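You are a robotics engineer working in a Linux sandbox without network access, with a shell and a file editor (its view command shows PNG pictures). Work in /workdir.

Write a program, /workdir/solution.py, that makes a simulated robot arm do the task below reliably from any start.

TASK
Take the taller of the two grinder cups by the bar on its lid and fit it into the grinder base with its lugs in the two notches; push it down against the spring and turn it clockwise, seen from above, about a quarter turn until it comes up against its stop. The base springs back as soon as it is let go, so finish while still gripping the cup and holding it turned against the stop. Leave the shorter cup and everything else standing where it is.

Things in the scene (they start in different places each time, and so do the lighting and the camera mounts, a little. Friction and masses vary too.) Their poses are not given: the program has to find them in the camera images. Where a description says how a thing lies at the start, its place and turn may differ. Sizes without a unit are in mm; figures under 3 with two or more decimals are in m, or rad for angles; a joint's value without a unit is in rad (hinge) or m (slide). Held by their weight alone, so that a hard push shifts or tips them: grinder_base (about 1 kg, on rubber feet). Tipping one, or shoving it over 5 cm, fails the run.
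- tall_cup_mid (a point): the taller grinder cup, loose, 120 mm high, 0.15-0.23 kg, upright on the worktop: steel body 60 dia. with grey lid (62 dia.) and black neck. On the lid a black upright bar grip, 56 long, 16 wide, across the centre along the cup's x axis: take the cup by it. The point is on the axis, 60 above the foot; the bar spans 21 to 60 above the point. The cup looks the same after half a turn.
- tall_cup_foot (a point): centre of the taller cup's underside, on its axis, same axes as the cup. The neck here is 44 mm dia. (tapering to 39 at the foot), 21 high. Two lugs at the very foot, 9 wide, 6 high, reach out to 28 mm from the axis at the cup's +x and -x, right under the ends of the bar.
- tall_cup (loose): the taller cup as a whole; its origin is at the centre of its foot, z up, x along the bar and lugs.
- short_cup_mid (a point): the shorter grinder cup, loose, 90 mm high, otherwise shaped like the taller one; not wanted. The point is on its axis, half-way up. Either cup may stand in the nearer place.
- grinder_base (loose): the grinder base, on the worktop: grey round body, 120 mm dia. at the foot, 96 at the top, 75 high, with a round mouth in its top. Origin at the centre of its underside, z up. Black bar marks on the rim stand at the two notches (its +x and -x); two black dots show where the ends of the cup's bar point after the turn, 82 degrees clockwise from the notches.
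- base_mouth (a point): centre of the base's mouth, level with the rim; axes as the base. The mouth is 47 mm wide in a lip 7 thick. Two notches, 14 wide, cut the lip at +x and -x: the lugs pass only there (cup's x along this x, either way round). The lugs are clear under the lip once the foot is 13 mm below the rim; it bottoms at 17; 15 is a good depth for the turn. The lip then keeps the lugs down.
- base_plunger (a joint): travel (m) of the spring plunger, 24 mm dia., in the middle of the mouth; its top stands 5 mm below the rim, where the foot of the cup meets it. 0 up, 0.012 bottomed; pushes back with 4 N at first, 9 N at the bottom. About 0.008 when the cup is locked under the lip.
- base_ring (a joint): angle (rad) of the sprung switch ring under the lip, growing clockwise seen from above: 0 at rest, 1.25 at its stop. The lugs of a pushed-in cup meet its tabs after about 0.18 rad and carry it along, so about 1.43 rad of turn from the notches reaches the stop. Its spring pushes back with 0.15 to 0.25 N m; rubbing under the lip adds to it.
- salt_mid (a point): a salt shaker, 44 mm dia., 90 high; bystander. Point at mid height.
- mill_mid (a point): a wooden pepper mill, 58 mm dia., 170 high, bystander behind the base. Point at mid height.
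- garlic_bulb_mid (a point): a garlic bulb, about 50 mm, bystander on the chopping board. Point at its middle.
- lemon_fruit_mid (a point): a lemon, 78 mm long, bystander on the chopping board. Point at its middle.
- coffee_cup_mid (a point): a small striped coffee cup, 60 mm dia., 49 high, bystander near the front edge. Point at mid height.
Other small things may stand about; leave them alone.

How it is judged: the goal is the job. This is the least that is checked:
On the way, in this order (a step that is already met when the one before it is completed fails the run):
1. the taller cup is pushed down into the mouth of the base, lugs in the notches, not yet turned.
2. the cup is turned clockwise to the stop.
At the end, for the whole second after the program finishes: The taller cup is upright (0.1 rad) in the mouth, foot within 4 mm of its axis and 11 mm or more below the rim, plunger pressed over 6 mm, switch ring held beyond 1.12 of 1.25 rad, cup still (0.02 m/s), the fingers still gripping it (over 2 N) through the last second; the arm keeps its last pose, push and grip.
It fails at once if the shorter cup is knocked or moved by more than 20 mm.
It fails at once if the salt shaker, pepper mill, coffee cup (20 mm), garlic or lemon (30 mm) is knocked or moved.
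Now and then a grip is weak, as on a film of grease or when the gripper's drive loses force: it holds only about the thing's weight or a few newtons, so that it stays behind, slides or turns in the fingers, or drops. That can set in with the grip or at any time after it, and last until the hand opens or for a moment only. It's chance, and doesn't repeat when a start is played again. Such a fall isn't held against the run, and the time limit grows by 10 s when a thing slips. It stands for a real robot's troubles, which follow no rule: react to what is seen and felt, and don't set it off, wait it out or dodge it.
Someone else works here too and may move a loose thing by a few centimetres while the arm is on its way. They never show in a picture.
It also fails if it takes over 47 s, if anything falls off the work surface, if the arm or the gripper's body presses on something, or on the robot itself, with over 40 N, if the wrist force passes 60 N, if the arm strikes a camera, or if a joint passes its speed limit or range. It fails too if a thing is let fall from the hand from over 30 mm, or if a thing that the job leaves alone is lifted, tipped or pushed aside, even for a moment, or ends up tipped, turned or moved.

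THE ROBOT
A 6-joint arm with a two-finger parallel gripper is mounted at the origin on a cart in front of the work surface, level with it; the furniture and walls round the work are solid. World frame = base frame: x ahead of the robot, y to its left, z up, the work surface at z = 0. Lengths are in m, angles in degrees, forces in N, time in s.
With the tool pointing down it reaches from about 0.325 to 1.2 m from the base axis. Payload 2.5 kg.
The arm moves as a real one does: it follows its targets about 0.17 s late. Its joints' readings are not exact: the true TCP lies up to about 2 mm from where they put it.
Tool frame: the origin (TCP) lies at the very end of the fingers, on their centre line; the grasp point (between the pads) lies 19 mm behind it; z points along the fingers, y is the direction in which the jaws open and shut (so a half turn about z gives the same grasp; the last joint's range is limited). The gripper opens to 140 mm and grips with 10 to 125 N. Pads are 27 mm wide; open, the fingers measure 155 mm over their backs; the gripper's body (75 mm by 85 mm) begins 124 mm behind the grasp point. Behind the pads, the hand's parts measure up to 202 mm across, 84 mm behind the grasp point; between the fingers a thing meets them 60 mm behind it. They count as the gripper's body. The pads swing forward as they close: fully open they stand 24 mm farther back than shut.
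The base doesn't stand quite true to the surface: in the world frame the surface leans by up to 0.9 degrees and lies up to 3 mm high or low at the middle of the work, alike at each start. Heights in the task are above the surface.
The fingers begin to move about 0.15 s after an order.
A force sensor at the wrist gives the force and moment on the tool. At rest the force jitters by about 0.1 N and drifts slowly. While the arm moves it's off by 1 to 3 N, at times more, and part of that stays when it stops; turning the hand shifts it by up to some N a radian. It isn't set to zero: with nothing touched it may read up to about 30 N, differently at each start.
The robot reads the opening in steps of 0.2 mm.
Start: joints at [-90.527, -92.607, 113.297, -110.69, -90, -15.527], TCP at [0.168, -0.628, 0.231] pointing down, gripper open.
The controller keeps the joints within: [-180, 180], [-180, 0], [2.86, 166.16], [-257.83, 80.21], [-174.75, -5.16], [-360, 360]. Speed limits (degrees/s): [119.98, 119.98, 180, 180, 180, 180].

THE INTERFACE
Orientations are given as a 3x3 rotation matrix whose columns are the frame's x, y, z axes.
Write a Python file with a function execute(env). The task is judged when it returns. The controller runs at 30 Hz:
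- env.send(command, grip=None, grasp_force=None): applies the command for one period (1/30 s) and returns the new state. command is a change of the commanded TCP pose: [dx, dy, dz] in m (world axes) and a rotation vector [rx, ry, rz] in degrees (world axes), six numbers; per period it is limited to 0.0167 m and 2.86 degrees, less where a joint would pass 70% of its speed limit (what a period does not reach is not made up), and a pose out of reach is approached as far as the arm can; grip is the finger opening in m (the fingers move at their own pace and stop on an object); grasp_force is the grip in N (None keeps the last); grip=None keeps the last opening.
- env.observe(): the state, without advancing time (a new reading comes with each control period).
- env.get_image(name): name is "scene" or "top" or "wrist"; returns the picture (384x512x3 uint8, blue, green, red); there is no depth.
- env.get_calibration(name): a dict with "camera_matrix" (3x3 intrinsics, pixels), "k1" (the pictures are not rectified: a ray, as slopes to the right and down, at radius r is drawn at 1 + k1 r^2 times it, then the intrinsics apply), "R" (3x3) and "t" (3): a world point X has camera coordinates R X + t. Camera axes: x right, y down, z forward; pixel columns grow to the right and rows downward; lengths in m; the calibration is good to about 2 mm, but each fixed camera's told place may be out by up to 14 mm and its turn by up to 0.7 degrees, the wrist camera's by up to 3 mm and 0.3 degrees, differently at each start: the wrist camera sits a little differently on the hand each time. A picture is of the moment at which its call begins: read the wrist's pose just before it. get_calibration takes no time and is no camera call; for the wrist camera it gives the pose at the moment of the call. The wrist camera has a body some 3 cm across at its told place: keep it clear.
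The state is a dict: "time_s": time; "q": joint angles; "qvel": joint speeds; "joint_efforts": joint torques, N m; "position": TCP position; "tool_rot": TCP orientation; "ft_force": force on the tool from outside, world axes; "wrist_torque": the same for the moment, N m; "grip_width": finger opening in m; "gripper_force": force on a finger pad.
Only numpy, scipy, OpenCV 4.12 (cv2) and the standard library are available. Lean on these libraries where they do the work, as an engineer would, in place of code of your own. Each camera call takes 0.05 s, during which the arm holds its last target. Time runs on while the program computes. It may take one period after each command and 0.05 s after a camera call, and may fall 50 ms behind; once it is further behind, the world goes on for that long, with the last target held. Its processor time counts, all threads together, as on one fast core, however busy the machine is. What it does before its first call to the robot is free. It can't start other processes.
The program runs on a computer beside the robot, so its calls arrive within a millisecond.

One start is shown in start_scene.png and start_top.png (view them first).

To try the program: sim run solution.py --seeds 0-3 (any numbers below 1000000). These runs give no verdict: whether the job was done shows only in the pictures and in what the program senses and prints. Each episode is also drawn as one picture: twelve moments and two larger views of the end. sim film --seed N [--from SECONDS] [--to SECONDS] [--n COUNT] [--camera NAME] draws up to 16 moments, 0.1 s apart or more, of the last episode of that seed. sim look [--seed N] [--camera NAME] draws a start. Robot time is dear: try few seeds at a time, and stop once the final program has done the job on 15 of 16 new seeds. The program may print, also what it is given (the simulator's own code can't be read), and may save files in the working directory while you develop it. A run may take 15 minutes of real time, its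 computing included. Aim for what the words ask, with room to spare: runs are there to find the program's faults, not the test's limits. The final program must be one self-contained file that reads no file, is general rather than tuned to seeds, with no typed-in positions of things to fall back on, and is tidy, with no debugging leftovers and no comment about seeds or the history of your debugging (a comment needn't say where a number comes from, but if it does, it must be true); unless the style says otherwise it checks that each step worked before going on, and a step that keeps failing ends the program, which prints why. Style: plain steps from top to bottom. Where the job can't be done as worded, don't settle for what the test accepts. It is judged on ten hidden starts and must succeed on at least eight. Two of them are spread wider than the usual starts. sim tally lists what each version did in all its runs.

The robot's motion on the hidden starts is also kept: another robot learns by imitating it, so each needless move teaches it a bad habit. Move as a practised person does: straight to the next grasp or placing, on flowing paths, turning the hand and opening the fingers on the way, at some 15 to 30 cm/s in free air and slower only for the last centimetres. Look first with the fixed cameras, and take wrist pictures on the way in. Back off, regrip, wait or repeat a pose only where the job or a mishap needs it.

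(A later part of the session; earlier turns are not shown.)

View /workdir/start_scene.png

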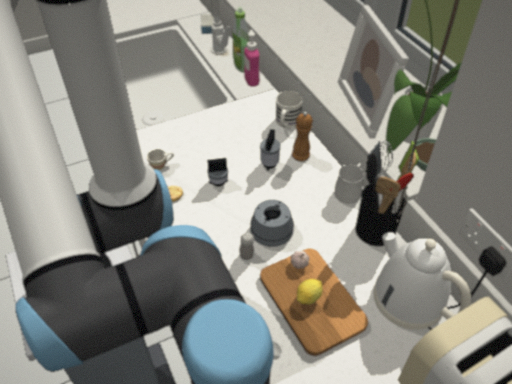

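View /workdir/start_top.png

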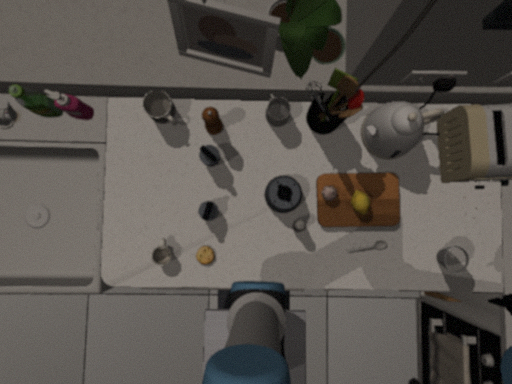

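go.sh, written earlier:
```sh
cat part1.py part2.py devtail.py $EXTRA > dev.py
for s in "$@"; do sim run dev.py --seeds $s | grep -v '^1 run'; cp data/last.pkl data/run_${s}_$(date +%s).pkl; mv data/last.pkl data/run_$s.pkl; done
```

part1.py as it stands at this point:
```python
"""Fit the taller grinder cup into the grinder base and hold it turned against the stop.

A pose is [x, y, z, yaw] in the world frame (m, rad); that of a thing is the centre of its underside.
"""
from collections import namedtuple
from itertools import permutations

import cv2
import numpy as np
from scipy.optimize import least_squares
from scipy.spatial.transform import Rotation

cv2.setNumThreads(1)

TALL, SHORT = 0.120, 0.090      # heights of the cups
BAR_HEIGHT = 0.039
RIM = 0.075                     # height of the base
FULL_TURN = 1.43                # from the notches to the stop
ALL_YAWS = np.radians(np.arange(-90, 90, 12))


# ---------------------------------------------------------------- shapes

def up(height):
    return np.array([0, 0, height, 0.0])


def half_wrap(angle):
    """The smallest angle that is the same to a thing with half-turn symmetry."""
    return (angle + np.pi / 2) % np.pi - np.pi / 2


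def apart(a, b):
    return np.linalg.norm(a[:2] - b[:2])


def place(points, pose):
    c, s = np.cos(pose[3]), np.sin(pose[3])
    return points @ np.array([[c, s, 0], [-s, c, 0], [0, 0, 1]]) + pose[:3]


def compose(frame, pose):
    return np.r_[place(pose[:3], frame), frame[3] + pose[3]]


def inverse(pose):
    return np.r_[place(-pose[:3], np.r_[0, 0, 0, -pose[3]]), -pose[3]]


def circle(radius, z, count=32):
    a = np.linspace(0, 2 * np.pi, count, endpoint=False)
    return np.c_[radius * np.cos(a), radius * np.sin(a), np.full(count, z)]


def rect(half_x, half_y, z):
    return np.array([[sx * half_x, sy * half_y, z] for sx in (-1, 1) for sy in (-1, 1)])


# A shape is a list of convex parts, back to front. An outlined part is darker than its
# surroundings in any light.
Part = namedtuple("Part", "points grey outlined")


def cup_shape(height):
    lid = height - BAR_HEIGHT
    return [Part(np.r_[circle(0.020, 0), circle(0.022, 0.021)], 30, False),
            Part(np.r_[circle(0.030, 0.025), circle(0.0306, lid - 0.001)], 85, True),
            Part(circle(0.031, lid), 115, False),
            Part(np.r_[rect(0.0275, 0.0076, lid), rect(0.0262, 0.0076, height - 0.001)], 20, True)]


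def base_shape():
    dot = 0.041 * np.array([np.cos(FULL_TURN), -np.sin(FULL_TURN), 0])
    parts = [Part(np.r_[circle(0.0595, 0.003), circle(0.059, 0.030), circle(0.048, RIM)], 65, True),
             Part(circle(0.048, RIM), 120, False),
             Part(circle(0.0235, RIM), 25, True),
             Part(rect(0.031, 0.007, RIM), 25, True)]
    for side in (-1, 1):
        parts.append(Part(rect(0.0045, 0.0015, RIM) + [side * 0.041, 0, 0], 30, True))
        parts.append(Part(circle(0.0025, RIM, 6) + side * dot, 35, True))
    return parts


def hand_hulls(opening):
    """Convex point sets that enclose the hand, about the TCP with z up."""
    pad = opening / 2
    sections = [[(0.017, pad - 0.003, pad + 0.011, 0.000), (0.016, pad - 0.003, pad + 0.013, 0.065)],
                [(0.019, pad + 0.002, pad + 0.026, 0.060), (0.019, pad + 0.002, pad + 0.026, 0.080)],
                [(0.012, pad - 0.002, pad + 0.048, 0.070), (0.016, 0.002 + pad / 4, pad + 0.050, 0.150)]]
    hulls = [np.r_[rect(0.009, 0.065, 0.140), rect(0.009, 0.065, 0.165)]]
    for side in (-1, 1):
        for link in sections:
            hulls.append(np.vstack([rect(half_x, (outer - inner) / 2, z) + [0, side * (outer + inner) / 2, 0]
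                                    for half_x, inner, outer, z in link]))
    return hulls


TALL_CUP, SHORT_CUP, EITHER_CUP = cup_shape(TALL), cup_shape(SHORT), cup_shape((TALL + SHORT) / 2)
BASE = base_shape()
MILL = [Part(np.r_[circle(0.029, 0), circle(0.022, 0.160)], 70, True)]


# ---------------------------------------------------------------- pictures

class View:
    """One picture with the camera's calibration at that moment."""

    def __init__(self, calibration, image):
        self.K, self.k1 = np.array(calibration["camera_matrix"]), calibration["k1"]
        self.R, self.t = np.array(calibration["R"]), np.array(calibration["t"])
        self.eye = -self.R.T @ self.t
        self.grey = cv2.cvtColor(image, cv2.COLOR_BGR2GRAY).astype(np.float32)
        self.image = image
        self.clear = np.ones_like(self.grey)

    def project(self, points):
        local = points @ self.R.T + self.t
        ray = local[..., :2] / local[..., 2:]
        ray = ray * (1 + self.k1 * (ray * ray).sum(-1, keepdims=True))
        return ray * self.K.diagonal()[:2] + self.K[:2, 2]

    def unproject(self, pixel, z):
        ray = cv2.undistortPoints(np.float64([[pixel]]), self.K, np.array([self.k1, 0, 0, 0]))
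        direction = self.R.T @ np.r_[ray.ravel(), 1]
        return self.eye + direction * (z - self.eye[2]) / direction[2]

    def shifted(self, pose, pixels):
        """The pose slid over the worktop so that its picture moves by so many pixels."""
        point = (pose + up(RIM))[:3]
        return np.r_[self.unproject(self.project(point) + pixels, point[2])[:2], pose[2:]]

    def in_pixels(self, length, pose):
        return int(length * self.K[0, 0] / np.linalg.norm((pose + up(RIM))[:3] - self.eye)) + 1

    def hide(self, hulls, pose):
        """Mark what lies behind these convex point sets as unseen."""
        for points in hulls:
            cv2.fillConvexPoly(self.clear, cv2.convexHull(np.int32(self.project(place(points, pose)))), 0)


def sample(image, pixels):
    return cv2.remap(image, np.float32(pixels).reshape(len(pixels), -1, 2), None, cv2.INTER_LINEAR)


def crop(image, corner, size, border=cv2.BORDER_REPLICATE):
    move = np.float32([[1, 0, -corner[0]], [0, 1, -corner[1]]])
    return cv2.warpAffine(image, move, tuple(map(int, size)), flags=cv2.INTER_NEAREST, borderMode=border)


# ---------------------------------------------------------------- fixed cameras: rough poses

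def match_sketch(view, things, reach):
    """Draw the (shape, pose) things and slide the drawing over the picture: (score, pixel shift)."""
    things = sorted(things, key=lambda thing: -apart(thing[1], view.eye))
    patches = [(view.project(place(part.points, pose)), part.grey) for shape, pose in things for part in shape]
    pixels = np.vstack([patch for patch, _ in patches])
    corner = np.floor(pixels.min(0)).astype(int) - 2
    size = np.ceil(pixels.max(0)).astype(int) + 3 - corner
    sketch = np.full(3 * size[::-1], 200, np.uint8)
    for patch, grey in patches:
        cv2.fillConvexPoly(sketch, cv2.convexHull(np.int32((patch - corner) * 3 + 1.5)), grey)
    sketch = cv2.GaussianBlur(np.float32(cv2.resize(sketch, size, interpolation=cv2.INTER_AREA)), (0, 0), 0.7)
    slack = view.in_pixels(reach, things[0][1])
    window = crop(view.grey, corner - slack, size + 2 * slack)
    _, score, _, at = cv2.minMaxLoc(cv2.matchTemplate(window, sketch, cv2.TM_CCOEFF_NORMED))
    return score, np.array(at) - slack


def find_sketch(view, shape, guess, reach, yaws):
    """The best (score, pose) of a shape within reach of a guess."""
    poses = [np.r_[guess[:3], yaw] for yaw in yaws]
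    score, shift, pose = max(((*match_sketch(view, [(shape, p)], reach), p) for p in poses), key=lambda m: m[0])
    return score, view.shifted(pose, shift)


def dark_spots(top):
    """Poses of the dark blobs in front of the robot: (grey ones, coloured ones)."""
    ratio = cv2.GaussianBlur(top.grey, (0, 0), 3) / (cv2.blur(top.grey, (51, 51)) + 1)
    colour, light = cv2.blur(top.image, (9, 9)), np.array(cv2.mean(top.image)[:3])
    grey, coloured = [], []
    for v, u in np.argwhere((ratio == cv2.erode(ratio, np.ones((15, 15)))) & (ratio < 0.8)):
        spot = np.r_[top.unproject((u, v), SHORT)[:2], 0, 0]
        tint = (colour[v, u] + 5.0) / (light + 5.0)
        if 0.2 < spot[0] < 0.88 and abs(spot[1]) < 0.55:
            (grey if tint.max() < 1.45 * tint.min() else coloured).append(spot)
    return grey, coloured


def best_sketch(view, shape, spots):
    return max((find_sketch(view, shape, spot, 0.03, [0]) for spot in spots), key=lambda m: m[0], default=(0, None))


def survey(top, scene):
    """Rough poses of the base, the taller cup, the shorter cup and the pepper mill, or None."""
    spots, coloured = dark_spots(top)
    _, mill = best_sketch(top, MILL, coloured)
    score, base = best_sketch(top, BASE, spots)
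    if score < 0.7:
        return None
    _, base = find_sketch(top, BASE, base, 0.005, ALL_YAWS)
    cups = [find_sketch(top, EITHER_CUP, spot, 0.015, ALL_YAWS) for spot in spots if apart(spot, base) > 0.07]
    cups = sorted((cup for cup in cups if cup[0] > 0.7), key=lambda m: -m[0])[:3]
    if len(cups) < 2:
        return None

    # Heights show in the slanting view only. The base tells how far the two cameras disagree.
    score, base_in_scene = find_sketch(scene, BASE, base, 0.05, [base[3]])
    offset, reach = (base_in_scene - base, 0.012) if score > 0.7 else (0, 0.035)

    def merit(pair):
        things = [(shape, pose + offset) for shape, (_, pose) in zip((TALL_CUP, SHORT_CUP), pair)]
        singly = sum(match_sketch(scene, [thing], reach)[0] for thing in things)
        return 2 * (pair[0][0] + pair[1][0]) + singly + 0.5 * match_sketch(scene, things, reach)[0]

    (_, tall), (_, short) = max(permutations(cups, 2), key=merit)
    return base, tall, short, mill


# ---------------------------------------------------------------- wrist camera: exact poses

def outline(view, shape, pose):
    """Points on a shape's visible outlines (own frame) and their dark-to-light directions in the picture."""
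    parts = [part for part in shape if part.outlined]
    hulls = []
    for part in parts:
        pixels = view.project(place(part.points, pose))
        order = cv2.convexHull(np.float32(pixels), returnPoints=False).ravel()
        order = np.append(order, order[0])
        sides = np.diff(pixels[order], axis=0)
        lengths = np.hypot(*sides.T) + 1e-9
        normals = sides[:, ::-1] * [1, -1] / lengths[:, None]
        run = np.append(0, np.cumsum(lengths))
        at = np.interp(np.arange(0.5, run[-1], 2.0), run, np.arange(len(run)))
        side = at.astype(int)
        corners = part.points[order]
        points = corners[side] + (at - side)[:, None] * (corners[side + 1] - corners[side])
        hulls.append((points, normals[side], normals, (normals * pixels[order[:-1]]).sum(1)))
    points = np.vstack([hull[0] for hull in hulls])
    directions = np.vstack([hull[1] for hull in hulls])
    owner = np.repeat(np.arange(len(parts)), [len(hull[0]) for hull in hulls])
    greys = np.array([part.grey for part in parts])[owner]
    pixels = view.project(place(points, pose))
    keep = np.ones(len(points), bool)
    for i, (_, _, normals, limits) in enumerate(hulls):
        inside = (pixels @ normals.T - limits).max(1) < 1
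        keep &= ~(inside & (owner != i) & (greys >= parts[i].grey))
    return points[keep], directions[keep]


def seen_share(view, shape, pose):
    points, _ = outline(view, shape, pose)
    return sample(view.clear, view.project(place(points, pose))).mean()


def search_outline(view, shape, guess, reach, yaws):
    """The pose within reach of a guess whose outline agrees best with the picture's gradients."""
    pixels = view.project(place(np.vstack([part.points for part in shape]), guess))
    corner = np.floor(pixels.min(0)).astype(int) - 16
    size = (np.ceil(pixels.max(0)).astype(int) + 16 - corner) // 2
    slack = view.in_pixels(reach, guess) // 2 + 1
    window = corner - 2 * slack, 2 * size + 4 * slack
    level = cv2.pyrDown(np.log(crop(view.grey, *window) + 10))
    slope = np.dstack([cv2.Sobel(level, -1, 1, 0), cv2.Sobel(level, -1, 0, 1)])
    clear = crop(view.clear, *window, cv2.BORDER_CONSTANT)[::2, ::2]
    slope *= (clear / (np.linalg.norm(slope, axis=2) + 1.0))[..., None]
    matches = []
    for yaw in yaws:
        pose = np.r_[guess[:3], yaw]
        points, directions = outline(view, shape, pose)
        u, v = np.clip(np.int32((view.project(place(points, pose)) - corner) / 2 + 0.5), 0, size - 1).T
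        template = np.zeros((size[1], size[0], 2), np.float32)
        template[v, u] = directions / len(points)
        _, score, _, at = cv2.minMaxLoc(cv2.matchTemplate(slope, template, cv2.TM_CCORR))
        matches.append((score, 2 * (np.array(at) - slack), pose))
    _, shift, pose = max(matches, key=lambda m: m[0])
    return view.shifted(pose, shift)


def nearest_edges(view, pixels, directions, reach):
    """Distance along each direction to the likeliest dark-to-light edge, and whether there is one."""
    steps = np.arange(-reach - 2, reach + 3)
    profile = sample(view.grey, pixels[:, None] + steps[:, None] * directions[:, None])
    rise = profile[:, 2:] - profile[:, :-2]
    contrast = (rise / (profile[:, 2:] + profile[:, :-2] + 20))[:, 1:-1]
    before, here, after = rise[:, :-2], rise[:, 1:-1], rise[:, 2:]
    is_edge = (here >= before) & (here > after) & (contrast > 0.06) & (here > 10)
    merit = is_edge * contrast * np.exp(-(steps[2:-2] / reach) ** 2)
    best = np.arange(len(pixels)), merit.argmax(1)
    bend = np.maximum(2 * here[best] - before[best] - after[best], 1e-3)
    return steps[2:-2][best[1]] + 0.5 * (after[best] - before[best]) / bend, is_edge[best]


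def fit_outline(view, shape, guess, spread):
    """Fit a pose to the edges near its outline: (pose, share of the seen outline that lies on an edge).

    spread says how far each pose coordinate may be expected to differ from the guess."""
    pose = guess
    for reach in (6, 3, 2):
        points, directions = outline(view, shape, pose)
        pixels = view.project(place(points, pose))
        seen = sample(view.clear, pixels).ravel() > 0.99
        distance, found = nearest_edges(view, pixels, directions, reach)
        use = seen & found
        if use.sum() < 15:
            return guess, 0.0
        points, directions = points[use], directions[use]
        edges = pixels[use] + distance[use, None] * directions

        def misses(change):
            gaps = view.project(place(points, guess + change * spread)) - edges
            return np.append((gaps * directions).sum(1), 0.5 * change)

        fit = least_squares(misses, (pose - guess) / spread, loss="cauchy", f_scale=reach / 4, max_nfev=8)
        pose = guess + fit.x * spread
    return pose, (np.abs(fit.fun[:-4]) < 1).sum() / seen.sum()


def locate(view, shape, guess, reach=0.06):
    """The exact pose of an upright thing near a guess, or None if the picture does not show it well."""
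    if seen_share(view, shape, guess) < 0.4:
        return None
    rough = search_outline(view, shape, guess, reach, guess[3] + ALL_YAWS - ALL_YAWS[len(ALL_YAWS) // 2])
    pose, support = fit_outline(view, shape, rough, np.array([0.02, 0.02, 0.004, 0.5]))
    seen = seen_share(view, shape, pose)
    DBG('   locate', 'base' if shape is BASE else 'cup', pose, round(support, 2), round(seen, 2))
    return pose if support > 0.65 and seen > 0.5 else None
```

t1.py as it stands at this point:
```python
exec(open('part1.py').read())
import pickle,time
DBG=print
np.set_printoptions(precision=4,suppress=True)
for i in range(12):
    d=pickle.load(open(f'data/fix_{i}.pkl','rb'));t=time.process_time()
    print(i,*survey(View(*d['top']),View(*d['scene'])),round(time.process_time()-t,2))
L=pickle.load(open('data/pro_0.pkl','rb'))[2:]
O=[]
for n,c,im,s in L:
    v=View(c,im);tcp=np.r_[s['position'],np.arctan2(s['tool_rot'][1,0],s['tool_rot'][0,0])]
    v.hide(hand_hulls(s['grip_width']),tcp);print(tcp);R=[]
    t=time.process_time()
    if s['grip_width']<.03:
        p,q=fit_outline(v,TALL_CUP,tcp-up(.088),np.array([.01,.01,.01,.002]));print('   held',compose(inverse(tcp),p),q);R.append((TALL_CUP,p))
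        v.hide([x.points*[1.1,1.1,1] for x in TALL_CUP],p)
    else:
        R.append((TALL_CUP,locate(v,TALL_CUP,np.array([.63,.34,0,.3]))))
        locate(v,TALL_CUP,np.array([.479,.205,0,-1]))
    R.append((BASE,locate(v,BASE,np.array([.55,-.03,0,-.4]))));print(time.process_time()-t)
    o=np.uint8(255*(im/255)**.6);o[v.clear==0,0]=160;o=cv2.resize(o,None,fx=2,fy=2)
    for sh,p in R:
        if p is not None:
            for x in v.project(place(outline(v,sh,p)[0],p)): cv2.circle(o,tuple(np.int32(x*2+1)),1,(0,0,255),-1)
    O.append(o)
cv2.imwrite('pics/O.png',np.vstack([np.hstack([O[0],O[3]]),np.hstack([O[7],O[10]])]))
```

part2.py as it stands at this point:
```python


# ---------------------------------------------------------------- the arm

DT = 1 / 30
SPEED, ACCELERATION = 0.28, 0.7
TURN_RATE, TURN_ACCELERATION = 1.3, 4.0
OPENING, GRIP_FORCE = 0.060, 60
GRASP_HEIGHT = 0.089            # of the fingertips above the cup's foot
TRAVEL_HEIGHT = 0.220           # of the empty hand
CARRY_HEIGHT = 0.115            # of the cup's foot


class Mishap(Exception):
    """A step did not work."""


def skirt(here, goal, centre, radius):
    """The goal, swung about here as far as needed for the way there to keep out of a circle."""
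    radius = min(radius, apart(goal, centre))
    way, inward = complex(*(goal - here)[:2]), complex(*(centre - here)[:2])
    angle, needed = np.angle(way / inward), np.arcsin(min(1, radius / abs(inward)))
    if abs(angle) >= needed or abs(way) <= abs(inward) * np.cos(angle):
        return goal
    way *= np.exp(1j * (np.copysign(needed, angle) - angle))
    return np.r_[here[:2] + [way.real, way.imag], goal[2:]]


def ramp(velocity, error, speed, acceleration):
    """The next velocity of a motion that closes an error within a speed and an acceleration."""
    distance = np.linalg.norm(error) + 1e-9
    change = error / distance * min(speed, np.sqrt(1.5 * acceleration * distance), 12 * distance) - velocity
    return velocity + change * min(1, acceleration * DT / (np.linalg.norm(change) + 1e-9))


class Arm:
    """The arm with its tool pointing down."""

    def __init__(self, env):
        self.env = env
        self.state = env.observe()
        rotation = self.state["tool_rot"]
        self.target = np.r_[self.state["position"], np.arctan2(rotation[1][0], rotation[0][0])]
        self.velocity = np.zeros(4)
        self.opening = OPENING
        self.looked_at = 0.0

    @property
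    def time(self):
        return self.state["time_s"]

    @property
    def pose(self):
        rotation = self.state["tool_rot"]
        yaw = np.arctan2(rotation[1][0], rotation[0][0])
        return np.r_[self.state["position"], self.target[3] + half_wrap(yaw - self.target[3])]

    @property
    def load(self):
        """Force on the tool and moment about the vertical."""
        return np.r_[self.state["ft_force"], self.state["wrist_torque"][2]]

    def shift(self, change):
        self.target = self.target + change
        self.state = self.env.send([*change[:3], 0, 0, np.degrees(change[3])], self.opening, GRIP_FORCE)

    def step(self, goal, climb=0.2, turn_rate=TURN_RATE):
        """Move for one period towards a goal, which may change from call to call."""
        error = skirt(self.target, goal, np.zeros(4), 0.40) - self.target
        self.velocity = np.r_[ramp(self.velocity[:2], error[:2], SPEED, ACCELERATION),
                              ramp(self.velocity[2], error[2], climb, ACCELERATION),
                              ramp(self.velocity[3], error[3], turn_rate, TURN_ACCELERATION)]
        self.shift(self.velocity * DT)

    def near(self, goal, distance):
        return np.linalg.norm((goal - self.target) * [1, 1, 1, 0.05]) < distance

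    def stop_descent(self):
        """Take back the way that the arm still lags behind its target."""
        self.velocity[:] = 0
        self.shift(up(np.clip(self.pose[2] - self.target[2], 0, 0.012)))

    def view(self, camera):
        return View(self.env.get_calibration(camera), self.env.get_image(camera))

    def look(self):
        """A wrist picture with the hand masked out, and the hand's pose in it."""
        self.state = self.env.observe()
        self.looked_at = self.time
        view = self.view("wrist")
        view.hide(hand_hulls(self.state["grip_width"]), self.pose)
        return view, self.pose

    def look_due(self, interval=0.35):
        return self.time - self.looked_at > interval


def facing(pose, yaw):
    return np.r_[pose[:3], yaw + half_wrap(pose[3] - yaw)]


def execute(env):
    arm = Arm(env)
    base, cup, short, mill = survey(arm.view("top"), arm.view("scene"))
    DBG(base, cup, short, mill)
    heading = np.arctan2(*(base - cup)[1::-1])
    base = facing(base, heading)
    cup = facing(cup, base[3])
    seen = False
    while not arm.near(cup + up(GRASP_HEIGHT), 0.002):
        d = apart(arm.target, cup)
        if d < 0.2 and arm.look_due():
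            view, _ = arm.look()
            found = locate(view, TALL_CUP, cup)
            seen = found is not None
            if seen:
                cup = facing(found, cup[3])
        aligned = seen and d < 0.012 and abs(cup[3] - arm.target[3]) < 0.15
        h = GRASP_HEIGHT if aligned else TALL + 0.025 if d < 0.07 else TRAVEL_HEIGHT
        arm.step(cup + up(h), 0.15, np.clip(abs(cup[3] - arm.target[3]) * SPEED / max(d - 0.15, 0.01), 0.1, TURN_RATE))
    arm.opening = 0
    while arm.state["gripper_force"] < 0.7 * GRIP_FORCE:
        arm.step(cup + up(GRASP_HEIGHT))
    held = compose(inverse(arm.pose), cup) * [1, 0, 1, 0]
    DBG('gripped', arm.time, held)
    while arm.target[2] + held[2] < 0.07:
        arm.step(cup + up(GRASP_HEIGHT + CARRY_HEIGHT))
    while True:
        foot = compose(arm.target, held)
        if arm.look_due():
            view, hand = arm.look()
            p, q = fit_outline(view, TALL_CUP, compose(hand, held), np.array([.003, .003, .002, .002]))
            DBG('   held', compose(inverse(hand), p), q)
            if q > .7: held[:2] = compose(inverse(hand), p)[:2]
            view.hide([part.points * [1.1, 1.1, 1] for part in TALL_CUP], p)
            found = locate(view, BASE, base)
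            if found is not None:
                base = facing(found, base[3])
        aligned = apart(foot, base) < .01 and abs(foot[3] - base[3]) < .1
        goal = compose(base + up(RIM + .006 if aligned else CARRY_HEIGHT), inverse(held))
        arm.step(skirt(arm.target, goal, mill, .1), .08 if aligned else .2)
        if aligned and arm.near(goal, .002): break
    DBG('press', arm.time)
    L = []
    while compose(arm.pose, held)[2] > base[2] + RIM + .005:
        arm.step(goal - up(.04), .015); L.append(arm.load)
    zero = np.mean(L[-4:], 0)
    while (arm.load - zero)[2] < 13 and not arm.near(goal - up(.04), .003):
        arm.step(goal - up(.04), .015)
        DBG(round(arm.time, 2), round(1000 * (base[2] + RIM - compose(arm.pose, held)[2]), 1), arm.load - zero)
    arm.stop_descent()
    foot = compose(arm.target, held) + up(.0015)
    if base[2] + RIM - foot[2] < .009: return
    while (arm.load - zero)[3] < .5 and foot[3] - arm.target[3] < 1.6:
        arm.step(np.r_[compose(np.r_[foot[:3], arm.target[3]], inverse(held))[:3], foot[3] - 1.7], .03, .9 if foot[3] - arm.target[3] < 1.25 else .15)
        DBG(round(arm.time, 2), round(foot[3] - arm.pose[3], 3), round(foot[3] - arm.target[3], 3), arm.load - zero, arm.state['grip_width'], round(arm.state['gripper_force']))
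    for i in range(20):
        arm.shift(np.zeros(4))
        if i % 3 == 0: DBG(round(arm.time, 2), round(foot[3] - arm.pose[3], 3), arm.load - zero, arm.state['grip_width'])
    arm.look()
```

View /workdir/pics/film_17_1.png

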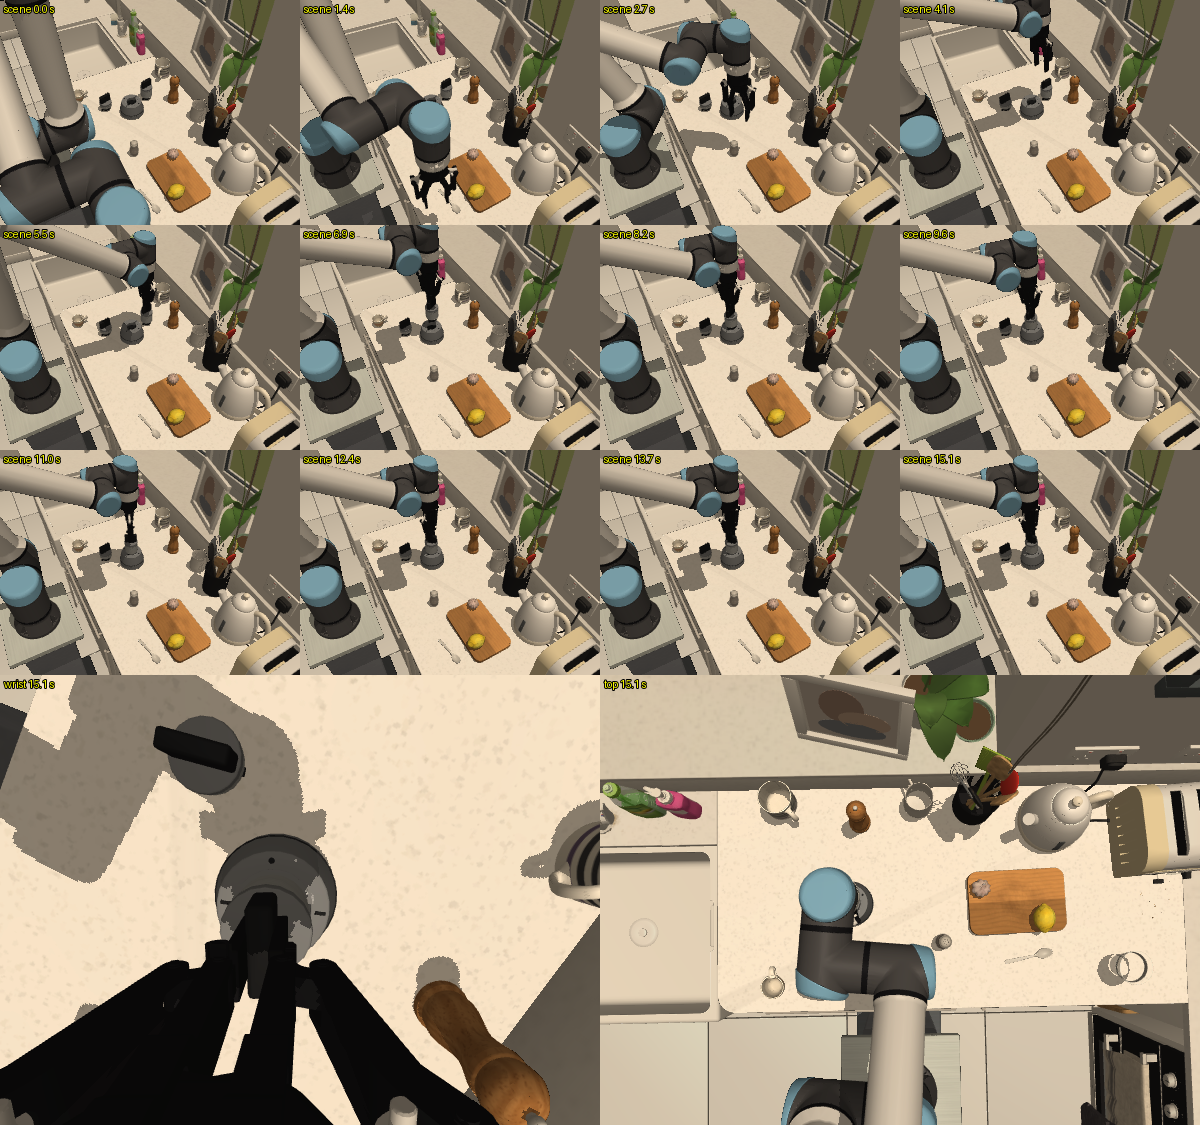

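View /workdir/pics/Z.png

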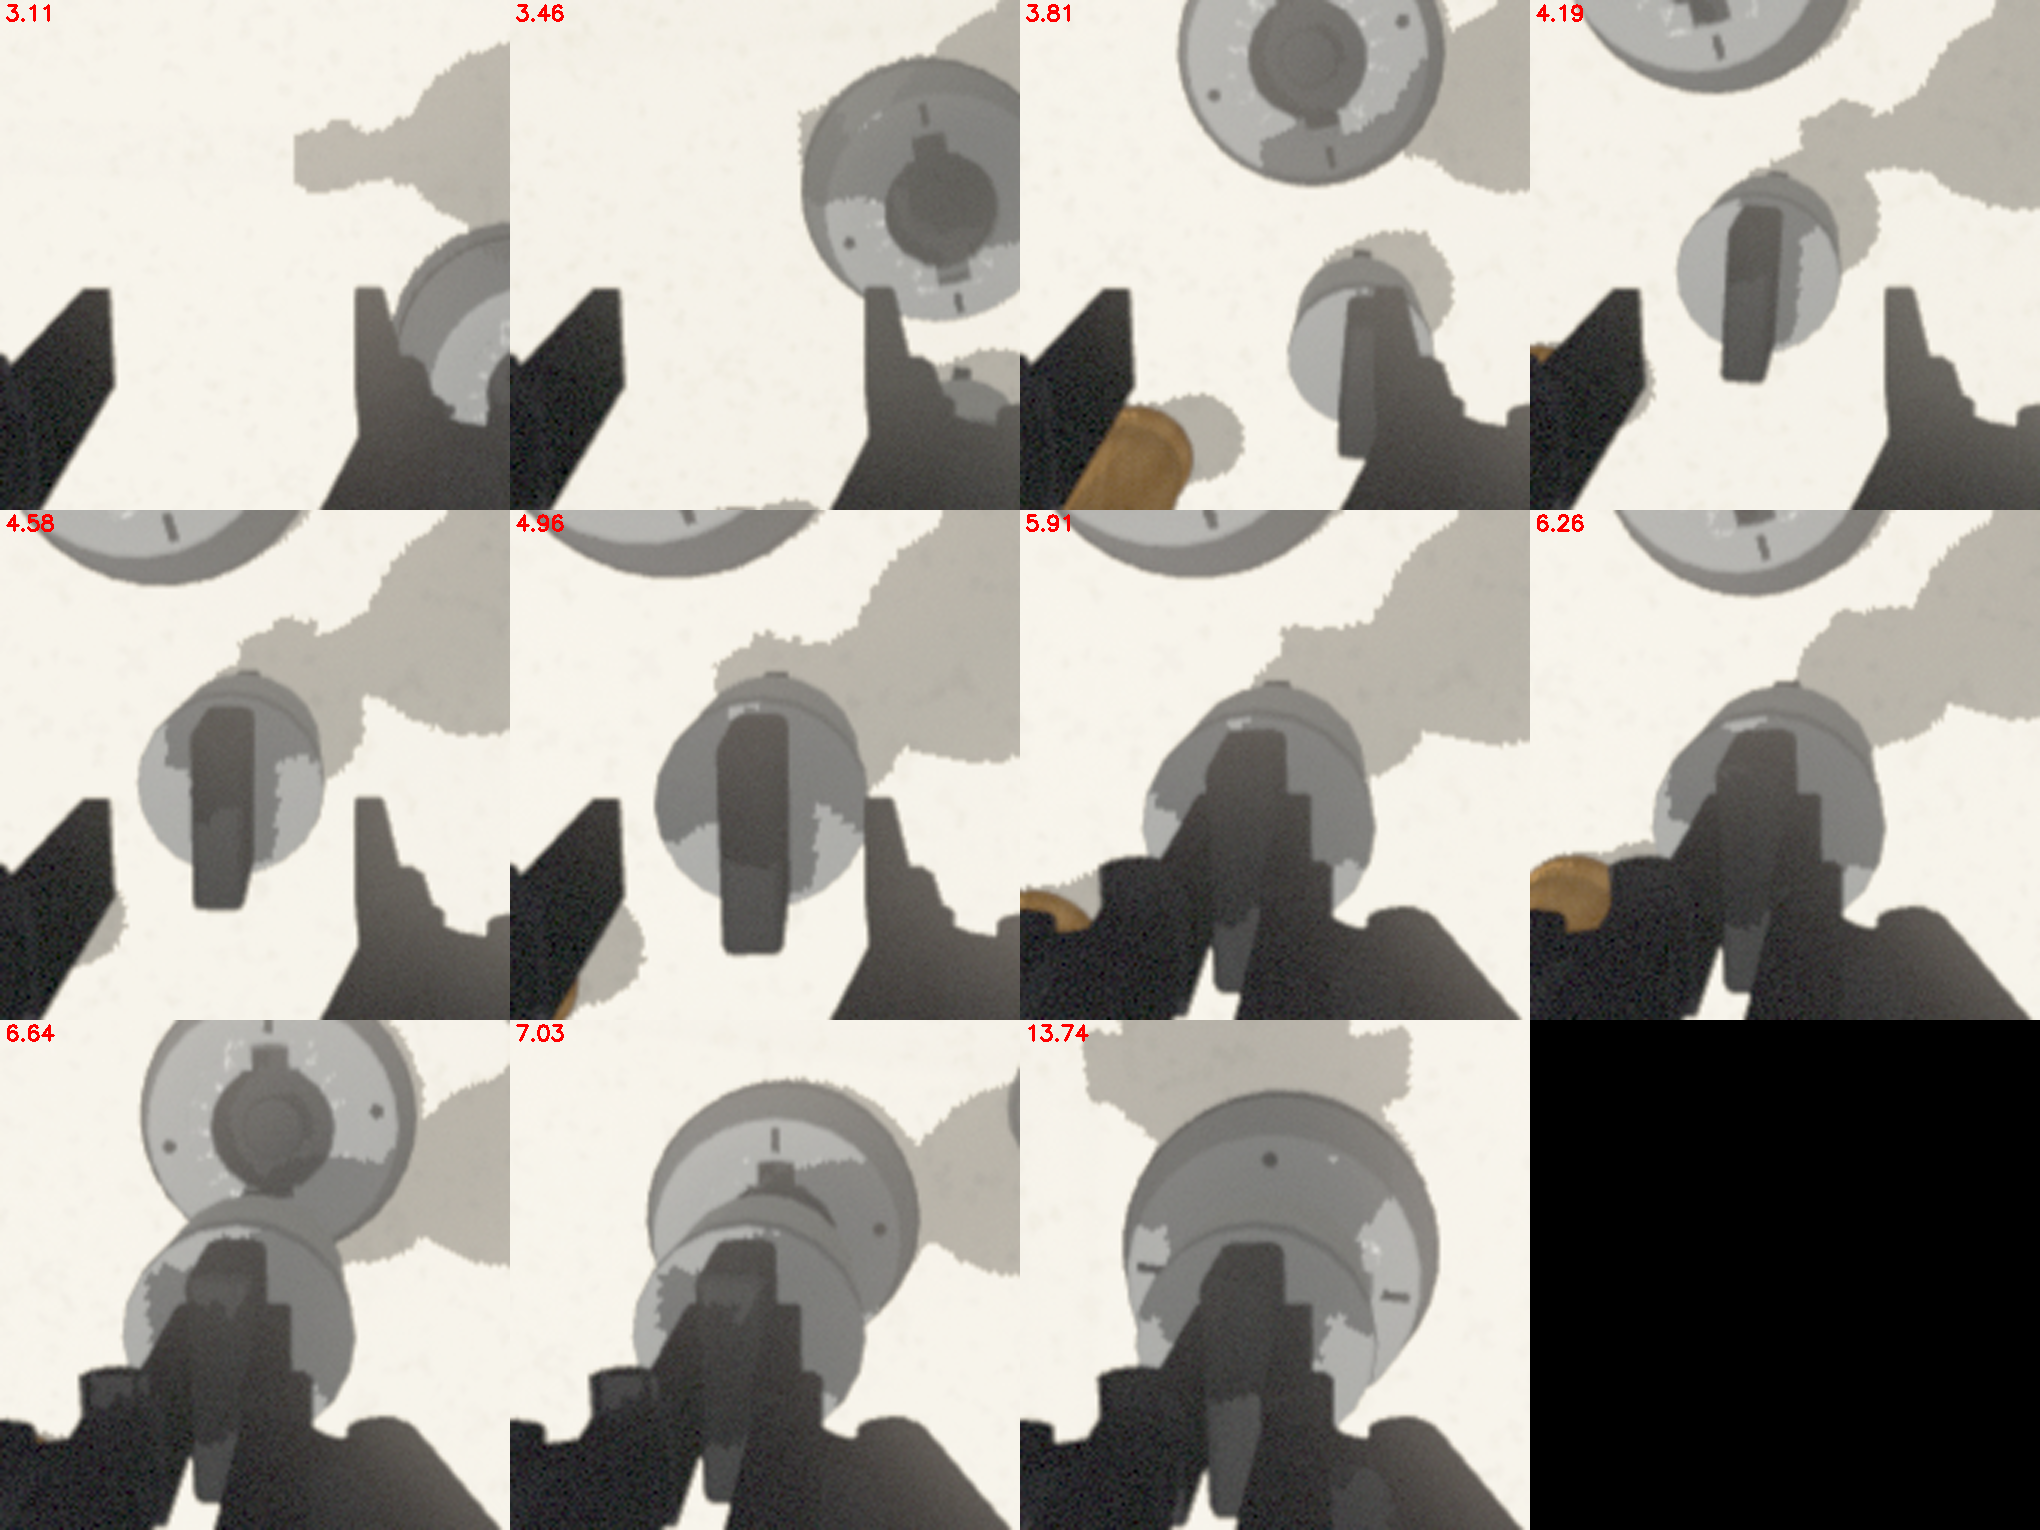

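```bash
cd /workdir; python3 - <<'E'
s=open('part1.py').read()
s=s.replace('''def hand_hulls(''','''def fingertips_shape(opening):
    """The ends of the half-open fingers, about the TCP with z up."""
    return [Part(np.r_[rect(0.0135, 0.0037, 0.003), rect(0.0135, 0.0037, 0.065)]
                 + [0, side * (opening / 2 + 0.0037), 0], 10, True) for side in (-1, 1)]


def hand_hulls(''')
s=s.replace("abs(spot[1]) < 0.55","abs(spot[1]) < 0.5")
open('part1.py','w').write(s)
E
cat > t3.py <<'E'
exec(open('lib.py').read())
for L in [pickle.load(open('data/pro_0.pkl','rb'))]+[load(a) for a in sys.argv[1:]]:
    print()
    for n,c,im,s in L:
        if n=='wrist' and abs(s['grip_width']-.06)<.001:
            v=View(c,im);h=tcp(s);sh=fingertips_shape(s['grip_width'])
            v.hide([np.r_[rect(.012,.1,.04),rect(.012,.1,.15),rect(.012,.1,.04)-[.05,0,0]]],h)
            p,q=fit_outline(v,sh,h,np.array([.003,.003,.001,.003]));print(compose(inverse(h),p),q)
            o=im.copy();o[v.clear==0,0]=160;o=cv2.resize(o,None,fx=6,fy=6)
            for x in v.project(place(outline(v,sh,p)[0],p)): cv2.circle(o,tuple(np.int32(x*6+3)),2,(0,0,255),-1)
cv2.imwrite('pics/O.png',o[1100:1600,850:2000])
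E
python3 t3.py 1
```

View /workdir/pics/O.png

```text

[-0.0021 -0.      0.0004  0.0049] 0.975609756097561
[-0.0022 -0.0001  0.      0.0025] 1.0
[-0.0021 -0.0002  0.0001  0.0026] 1.0
[-0.0022 -0.0002  0.0001  0.0025] 1.0
[-0.0021 -0.0002  0.0003  0.0033] 1.0

[-0.0017  0.0026  0.      0.004 ] 1.0
[-0.0016  0.0026  0.0002  0.0062] 1.0
[0.0007 0.0006 0.0082 0.0118] 0.7954545454545454
[-0.0016  0.0026  0.0002  0.0043] 1.0
[-0.0017  0.0026  0.0001  0.0044] 1.0
[-0.0017  0.0027  0.0001  0.0056] 1.0
```

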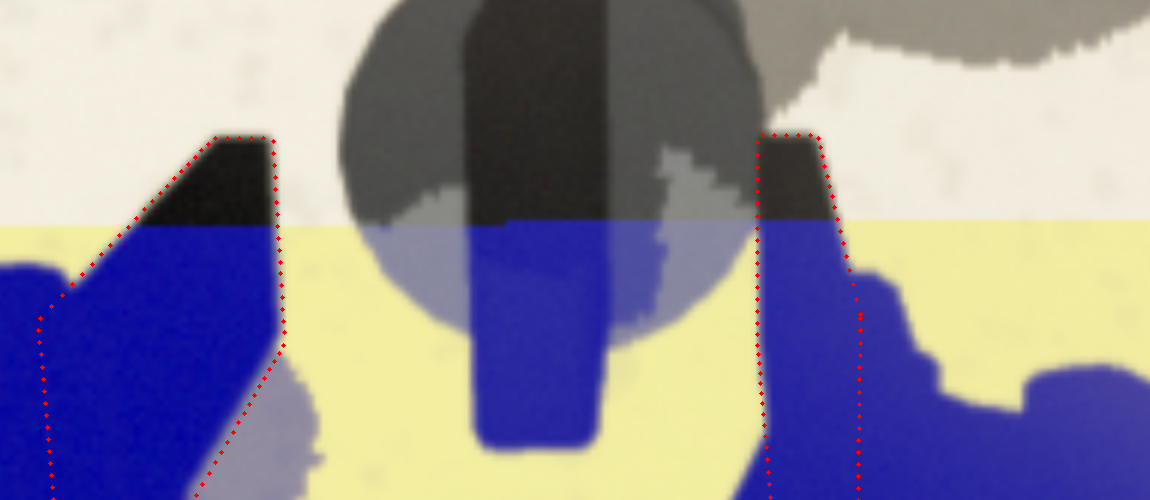

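```bash
cd /workdir; python3 - <<'E'
s=open('part2.py').read()
s=s.replace('''        view.hide(hand_hulls(self.state["grip_width"]), self.pose)
        return view, self.pose
''','''        hand, opening = self.pose, self.state["grip_width"]
        if len(self.skews) < 3 and abs(opening - OPENING) < 0.002:
            self.measure_skew(view, hand, opening)
        if self.skews:
            view.move(-place(np.median(self.skews, axis=0), hand * [0, 0, 0, 1]))
        view.hide(hand_hulls(opening), hand)
        return view, hand

    def measure_skew(self, view, hand, opening):
        """Note how far the camera sees the fingertips from where they are."""
        view.hide([np.r_[rect(0.012, 0.1, 0.040), rect(0.012, 0.1, 0.150)]], hand)
        tips, support = fit_outline(view, fingertips_shape(opening), hand, np.array([0.003, 0.003, 0.0005, 0.003]))
        view.clear[:] = 1
        DBG('   skew', compose(inverse(hand), tips), support)
        if support > 0.9:
            self.skews.append(compose(inverse(hand), tips)[:3] * [1, 1, 0])
''').replace("        self.looked_at = 0.0\n","        self.looked_at = 0.0\n        self.skews = []\n")
s=s.replace("        DBG(round(arm.time, 2), round(1000","        if round(arm.time*30)%3==0: DBG(round(arm.time, 2), round(1000")
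s=s.replace("        DBG(round(arm.time, 2), round(foot[3] - arm.pose[3], 3), round(foot","""        if arm.look_due(.6): peek()
        if round(arm.time*30)%3==0 or (arm.load - zero)[3]>.27: DBG(round(arm.time, 2), round(foot[3] - arm.pose[3], 3), round(foot""")
s=s.replace("    arm.stop_descent()\n","""    arm.stop_descent()
    def peek():
        view, hand = arm.look()
        view.hide([part.points * [1.05, 1.05, 1] for part in TALL_CUP], compose(hand, held))
        p, q = fit_outline(view, BASE, base, np.array([.01, .01, .002, .3])); DBG('      base moved', p - base, q)
""").replace("    arm.look()\n","    peek()\n").replace("< 1.6:","< 1.53:")
open('part2.py','w').write(s)
s=open('part1.py').read()
s=s.replace('''    def project(self''','''    def move(self, offset):
        """Correct the camera's place."""
        self.eye = self.eye + offset
        self.t = -self.R @ self.eye

    def project(self''')
open('part1.py','w').write(s)
E
sh go.sh 1 3
```

```text
seed 1: ran (14.17 s, 0.14 s of it while the program computed)
  peaks (forces smoothed over 0.04 s; joint_speed as a share of its limit): {'wrist_N': 23.49, 'joint_speed': 0.37}
  printed:
    [0.4924 0.1431 0.     0.5236] [0.6024 0.2    0.     0.3142] [0.3857 0.2235 0.     0.3142] [0.7166 0.1158 0.     0.    ]
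       skew [-0.0017  0.0026  0.      0.0043] 1.0
       skew [-0.0016  0.0026  0.0001  0.0074] 1.0
       skew [-0.0013  0.0022  0.0007  0.0044] 0.8666666666666667
       locate cup [ 0.6145  0.1827 -0.0019 -2.9066] 0.94 0.58
       skew [-0.0016  0.0026  0.0001  0.0042] 1.0
       locate cup [ 0.6147  0.1831 -0.0019 -2.9107] 0.94 1.0
       locate cup [ 0.6149  0.1828 -0.0033 -2.9086] 0.93 0.97
    gripped 5.1917 [ 0.0004 -0.     -0.0899  0.    ]
       held [ 0.0001 -0.     -0.0895 -0.0011] 0.9052631578947369
       locate base [ 0.5044  0.1238 -0.0035 -2.597 ] 0.94 1.0
       held [ 0.     -0.     -0.0896 -0.001 ] 0.9052631578947369
       locate base [ 0.5045  0.1242 -0.0023 -2.5973] 0.95 1.0
       held [ 0.      0.     -0.0895 -0.0012] 0.7021276595744681
       locate base [ 0.5043  0.1243 -0.0009 -2.6009] 0.93 0.76
       held [ 0.0003 -0.0001 -0.0884 -0.0005] 0.5806451612903226
       locate base [ 0.5041  0.1243 -0.0007 -2.6035] 0.91 0.51
    press 7.0583
    7.49 -3.5 [0.2808 0.0748 0.1874 0.0004]
    7.59 -2.0 [ 0.1028  0.1433 -0.1234  0.0031]
    7.69 -0.4 [ 0.231  -0.1273  0.0096 -0.0007]
    7.79 1.1 [ 0.0443 -0.0948  0.4052  0.005 ]
    7.89 2.5 [ 0.2997  0.2391 -0.1523  0.0011]
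    7.99 4.0 [0.2623 0.2759 0.4653 0.0019]
    8.09 5.5 [-0.1534  0.2492  3.9891  0.014 ]
    8.19 6.8 [-0.881   0.5276  4.1865  0.0049]
    8.29 8.3 [-1.4392  0.2901  5.2242  0.0094]
    8.39 9.8 [-1.262  -0.0344  5.71    0.0105]
    8.49 11.2 [-1.3037  0.1995  5.8673  0.0048]
    8.59 12.7 [-1.7916  0.2097  6.5095  0.001 ]
    8.69 14.1 [-2.0068 -0.1145  7.0222  0.0024]
    8.79 15.6 [-1.9119  0.0071  7.6933  0.0047]
    8.89 17.1 [-2.4913 -0.3759  8.2329  0.0105]
          base moved [-0.0004 -0.0001 -0.0008  0.0036] 0.9
    8.99 -0.0 0.004 [-6.8649  0.2708 27.4794  0.0018] 0.01374 63
    9.11 0.002 0.027 [-1.508  -0.3139  8.1525  0.02  ] 0.01374 61
    9.21 0.018 0.093 [-0.6237  0.0846  8.6539  0.0303] 0.01374 61
    9.31 0.063 0.183 [0.0889 0.4788 7.7208 0.0184] 0.01374 61
    9.41 0.136 0.273 [-0.1613  0.8408  7.1209  0.0282] 0.01374 61
    9.51 0.219 0.363 [-0.4039  2.8852  7.0873  0.1733] 0.01374 60
          base moved [-0.0004  0.0001 -0.0004  0.0012] 0.8962962962962963
    9.61 0.307 0.453 [-0.5469  3.3802  7.2258  0.1968] 0.01374 60
    9.69 0.379 0.483 [0.4781 3.3251 7.4417 0.1863] 0.01374 60
    9.79 0.445 0.573 [-0.1604  2.866   7.989   0.2056] 0.01374 60
    9.89 0.523 0.663 [-0.0192  3.3482  7.2506  0.1929] 0.01374 60
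    9.99 0.609 0.753 [-0.0587  4.097   6.75    0.2007] 0.01374 60
    10.09 0.697 0.843 [0.652  4.1266 7.2305 0.2138] 0.01374 60
    10.19 0.787 0.933 [0.0479 4.862  8.2274 0.2058] 0.01374 60
          base moved [-0.0003  0.0003 -0.0006 -0.0004] 0.9083969465648855
    10.31 0.888 0.993 [1.0105 3.8063 7.5772 0.1986] 0.01374 60
    10.41 0.955 1.083 [0.2251 4.2475 7.3921 0.2093] 0.01374 60
    10.51 1.033 1.173 [0.793  3.8845 7.4072 0.2286] 0.01374 60
    10.61 1.119 1.263 [0.8158 4.6187 7.4239 0.2098] 0.01374 60
    10.71 1.206 1.327 [0.3087 4.3908 8.4554 0.2136] 0.01374 61
    10.81 1.279 1.352 [-0.0795  5.339   7.6375  0.2073] 0.01374 61
          base moved [-0.0003  0.0006 -0.001   0.004 ] 0.9214285714285714
    10.99 1.345 1.372 [0.7845 4.5835 7.7943 0.2077] 0.01374 61
    11.09 1.361 1.387 [0.425  4.5787 7.7626 0.2073] 0.01374 61
    11.19 1.377 1.402 [0.5135 4.9904 7.914  0.2073] 0.01374 61
    11.29 1.392 1.417 [0.6805 4.9066 7.7898 0.203 ] 0.01374 61
    11.39 1.407 1.432 [0.9569 4.7503 7.4441 0.2   ] 0.01374 61
          base moved [-0.0002  0.0006 -0.0011  0.003 ] 0.8985507246376812
    11.61 1.436 1.457 [0.4793 4.9178 7.6238 0.2018] 0.01374 61
    11.71 1.449 1.472 [0.7717 4.312  7.4635 0.2824] 0.01374 61
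    11.74 1.453 1.477 [0.9291 4.1121 7.7891 0.2849] 0.01374 61
    11.78 1.458 1.482 [0.7408 4.2529 7.6764 0.2762] 0.01374 61
    11.81 1.462 1.487 [0.6043 4.0586 7.6912 0.291 ] 0.01374 61
    11.84 1.467 1.492 [0.4707 3.5809 8.2198 0.2931] 0.01374 61
    11.88 1.472 1.497 [0.2868 3.6195 8.1138 0.2984] 0.01374 61
    11.91 1.477 1.502 [0.3739 3.6143 8.1921 0.2963] 0.01374 61
    11.94 1.482 1.507 [0.6516 3.1647 8.0052 0.3011] 0.01374 61
    11.97 1.487 1.512 [0.5667 2.7003 8.0888 0.3068] 0.01374 61
    12.01 1.492 1.517 [0.8641 2.739  7.9354 0.3039] 0.01374 61
    12.04 1.497 1.522 [0.7163 3.052  7.9794 0.3044] 0.01374 61
          base moved [-0.0004  0.0001 -0.0012 -0.0505] 0.9051094890510949
    12.07 1.502 1.527 [0.6155 3.1413 7.6358 0.3027] 0.01374 61
    12.16 1.514 1.532 [0.4114 2.9639 7.9109 0.3038] 0.01374 61
    12.19 1.518 [0.1355 3.0001 8.2752 0.3048] 0.01374
    12.29 1.526 [0.3532 2.7447 8.2327 0.2964] 0.01374
    12.39 1.53 [0.3774 2.6114 8.1055 0.3031] 0.01374
    12.49 1.531 [0.186  2.7151 8.3294 0.3089] 0.01374
    12.59 1.531 [0.2762 2.861  8.1954 0.3024] 0.01374
    12.69 1.531 [0.1707 2.7922 8.3365 0.3109] 0.01374
    12.79 1.531 [0.194  2.7876 8.2608 0.3024] 0.01374
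          base moved [-0.0004  0.     -0.0011 -0.0771] 0.9051094890510949
seed 1 drawn, picture: /workdir/pics/film_18_1.png
seed 3: ran (14.89 s, 0.17 s of it while the program computed)
  peaks (forces smoothed over 0.04 s; joint_speed as a share of its limit): {'wrist_N': 25.36, 'joint_speed': 0.28}; upsets: ['tall_cup was moved 25 mm at 3.4 s']
  printed:
    [ 0.5017 -0.0798  0.      0.1047] [0.6952 0.1716 0.     0.9425] [0.4272 0.2093 0.     0.3142] [0.7157 0.0627 0.     0.    ]
       skew [-0.0005  0.0006  0.0002  0.0008] 1.0
       skew [-0.0005  0.0006  0.0002  0.0009] 1.0
       skew [-0.0004  0.0005  0.     -0.0003] 0.9565217391304348
       locate cup [ 0.6751  0.1903  0.0171 -2.1292] 0.67 0.36
       locate cup [ 0.682   0.2022 -0.0022 -2.1129] 0.93 0.71
       locate cup [ 0.6819  0.2023 -0.002  -2.1172] 0.93 0.87
       locate cup [ 0.6817  0.2024 -0.0032 -2.1159] 0.91 0.93
    gripped 5.5417 [ 0.0002 -0.     -0.0897  0.    ]
       held [ 0.0001 -0.0002 -0.0888 -0.0011] 0.8913043478260869
       held [-0.0001 -0.0002 -0.0892 -0.0009] 0.9021739130434783
       held [-0.0002 -0.0002 -0.0905 -0.001 ] 0.8279569892473119
       held [-0.0001 -0.0002 -0.0896 -0.001 ] 0.9042553191489362
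       locate base [ 0.5025 -0.0702 -0.0024 -3.0372] 0.87 1.0
       held [-0.0004 -0.0003 -0.0892 -0.0008] 0.6956521739130435
       locate base [ 0.5021 -0.0693  0.0002 -3.0398] 0.91 0.9
       held [-0.0006 -0.0003 -0.0891 -0.0008] 0.42391304347826086
       locate base [ 0.5023 -0.0694  0.0016 -3.0479] 0.93 0.56
    press 8.2417
    8.61 -4.1 [-0.0154  0.1062 -0.1197 -0.004 ]
    8.71 -2.5 [ 0.0691  0.2941  0.0728 -0.0023]
    8.81 -1.2 [-0.569   0.6595  4.3171  0.0031]
    8.91 0.1 [-0.6917  0.8284  4.5495 -0.0047]
    9.01 1.6 [-0.5596  0.9167  5.2008 -0.0008]
    9.11 3.1 [-0.7274  1.1627  5.7329  0.0003]
    9.21 4.6 [-1.2295  1.1673  6.7358 -0.0104]
    9.31 6.0 [-1.6421  0.849   7.3213 -0.0024]
    9.41 7.5 [-1.7755  1.1347  7.6819  0.0016]
    9.51 8.9 [-1.4341  0.9939  8.3796 -0.0024]
    9.61 10.4 [-2.0582  1.1001  8.8699  0.0021]
          base moved [-0.0005 -0.0002 -0.0009 -0.0071] 0.9562043795620438
    9.71 0.0 0.004 [-6.4256  3.268  29.5219  0.0039] 0.013053 68
    9.79 0.001 0.013 [-2.754   1.4943 10.4418 -0.0044] 0.013053 67
    9.89 0.01 0.067 [-0.8546  0.5403  8.3405  0.0093] 0.013053 66
    9.99 0.045 0.153 [-0.4497  0.5242  7.0769  0.0222] 0.013053 66
    10.09 0.11 0.243 [0.2007 0.8038 7.5993 0.0154] 0.013053 66
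    10.19 0.191 0.333 [1.2105 3.3859 7.1643 0.1728] 0.013053 66
    10.29 0.278 0.423 [1.0942 1.7752 7.6375 0.1715] 0.013053 66
          base moved [-0.0005 -0.0001 -0.0006 -0.0072] 0.9562043795620438
    10.41 0.379 0.483 [0.9477 2.4913 6.498  0.1637] 0.013053 66
    10.51 0.445 0.573 [0.6293 3.0047 7.4003 0.1781] 0.013053 66
    10.61 0.523 0.663 [1.0502 1.8699 6.8031 0.1919] 0.013053 66
    10.71 0.609 0.753 [1.7932 2.6974 6.9079 0.1956] 0.013053 66
    10.81 0.697 0.843 [0.7515 3.186  7.1496 0.1986] 0.013053 66
    10.91 0.787 0.933 [0.7253 2.1672 7.8401 0.2117] 0.013053 66
          base moved [-0.0005  0.0004 -0.0001 -0.0076] 0.9692307692307692
    11.09 0.932 1.053 [0.5693 2.3133 7.4976 0.2142] 0.013053 66
    11.19 1.006 1.143 [0.9143 2.9349 7.7287 0.2262] 0.013053 66
    11.29 1.09 1.233 [0.1855 2.2539 7.7087 0.2298] 0.013053 66
    11.39 1.177 1.31 [0.7565 2.1655 7.6964 0.2326] 0.013053 66
    11.49 1.258 1.347 [0.1417 1.8713 7.8944 0.2312] 0.013053 66
          base moved [-0.0003  0.001  -0.0006  0.0086] 0.95
    11.71 1.345 1.372 [0.4749 2.2616 8.0877 0.2421] 0.013053 66
    11.81 1.361 1.387 [0.145  2.0993 7.6246 0.2416] 0.013053 66
    11.91 1.377 1.402 [0.8902 1.8082 7.8909 0.2447] 0.013053 66
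    12.01 1.392 1.417 [0.7303 1.9102 7.5779 0.2507] 0.013053 66
    12.11 1.407 1.432 [0.5794 1.9008 8.0882 0.2378] 0.013053 66
          base moved [-0.0003  0.0011 -0.0001  0.0102] 0.9411764705882353
    12.29 1.433 1.452 [0.4203 1.9961 8.2111 0.2426] 0.013053 66
    12.36 1.44 1.462 [0.6971 1.909  7.9094 0.3007] 0.013053 66
    12.39 1.444 1.467 [0.5653 2.2078 8.1036 0.3693] 0.013053 66
    12.43 1.449 1.472 [0.4146 1.6548 7.9576 0.3376] 0.013053 66
    12.46 1.453 1.477 [0.2745 1.5127 7.8966 0.3379] 0.013053 66
    12.49 1.458 1.482 [0.4565 1.447  8.007  0.3465] 0.013053 66
    12.53 1.462 1.487 [0.0017 1.1941 8.2511 0.3497] 0.013053 66
    12.56 1.467 1.492 [0.3546 1.3339 8.1508 0.3528] 0.013053 66
    12.59 1.472 1.497 [-0.1049  1.4054  7.8133  0.3446] 0.013053 66
    12.62 1.477 1.502 [-0.0542  0.8978  8.0426  0.3473] 0.013053 66
    12.66 1.482 1.507 [-0.1488  1.0055  8.2324  0.3471] 0.013053 66
    12.69 1.487 1.512 [-0.169   1.152   8.2915  0.3552] 0.013053 66
    12.72 1.492 1.517 [-0.056   1.2845  8.2513  0.3583] 0.013053 66
    12.76 1.497 1.522 [-0.3062  0.7429  8.073   0.3605] 0.013053 66
          base moved [-0.0004  0.0008 -0.0001 -0.0485] 0.9343065693430657
    12.79 1.502 1.527 [-0.2746  0.8015  8.3495  0.3551] 0.013053 66
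    12.88 1.514 1.532 [-0.414   0.7375  8.2211  0.3486] 0.013053 66
    12.91 1.518 [-0.1365  0.8996  8.1179  0.3558] 0.013053
    13.01 1.526 [-0.3727  0.6855  8.1713  0.3481] 0.013053
    13.11 1.53 [-0.4689  0.5469  8.0994  0.353 ] 0.013053
    13.21 1.531 [-0.5318  0.7223  8.2627  0.3487] 0.013053
    13.31 1.531 [-0.5178  0.6574  8.163   0.3528] 0.013053
    13.41 1.531 [-0.4641  0.495   8.111   0.3682] 0.013053
    13.51 1.531 [-0.4531  0.5817  8.151   0.3527] 0.013053
          base moved [-0.0004  0.0007  0.     -0.0751] 0.9416058394160584
seed 3 drawn, picture: /workdir/pics/film_19_3.png
```

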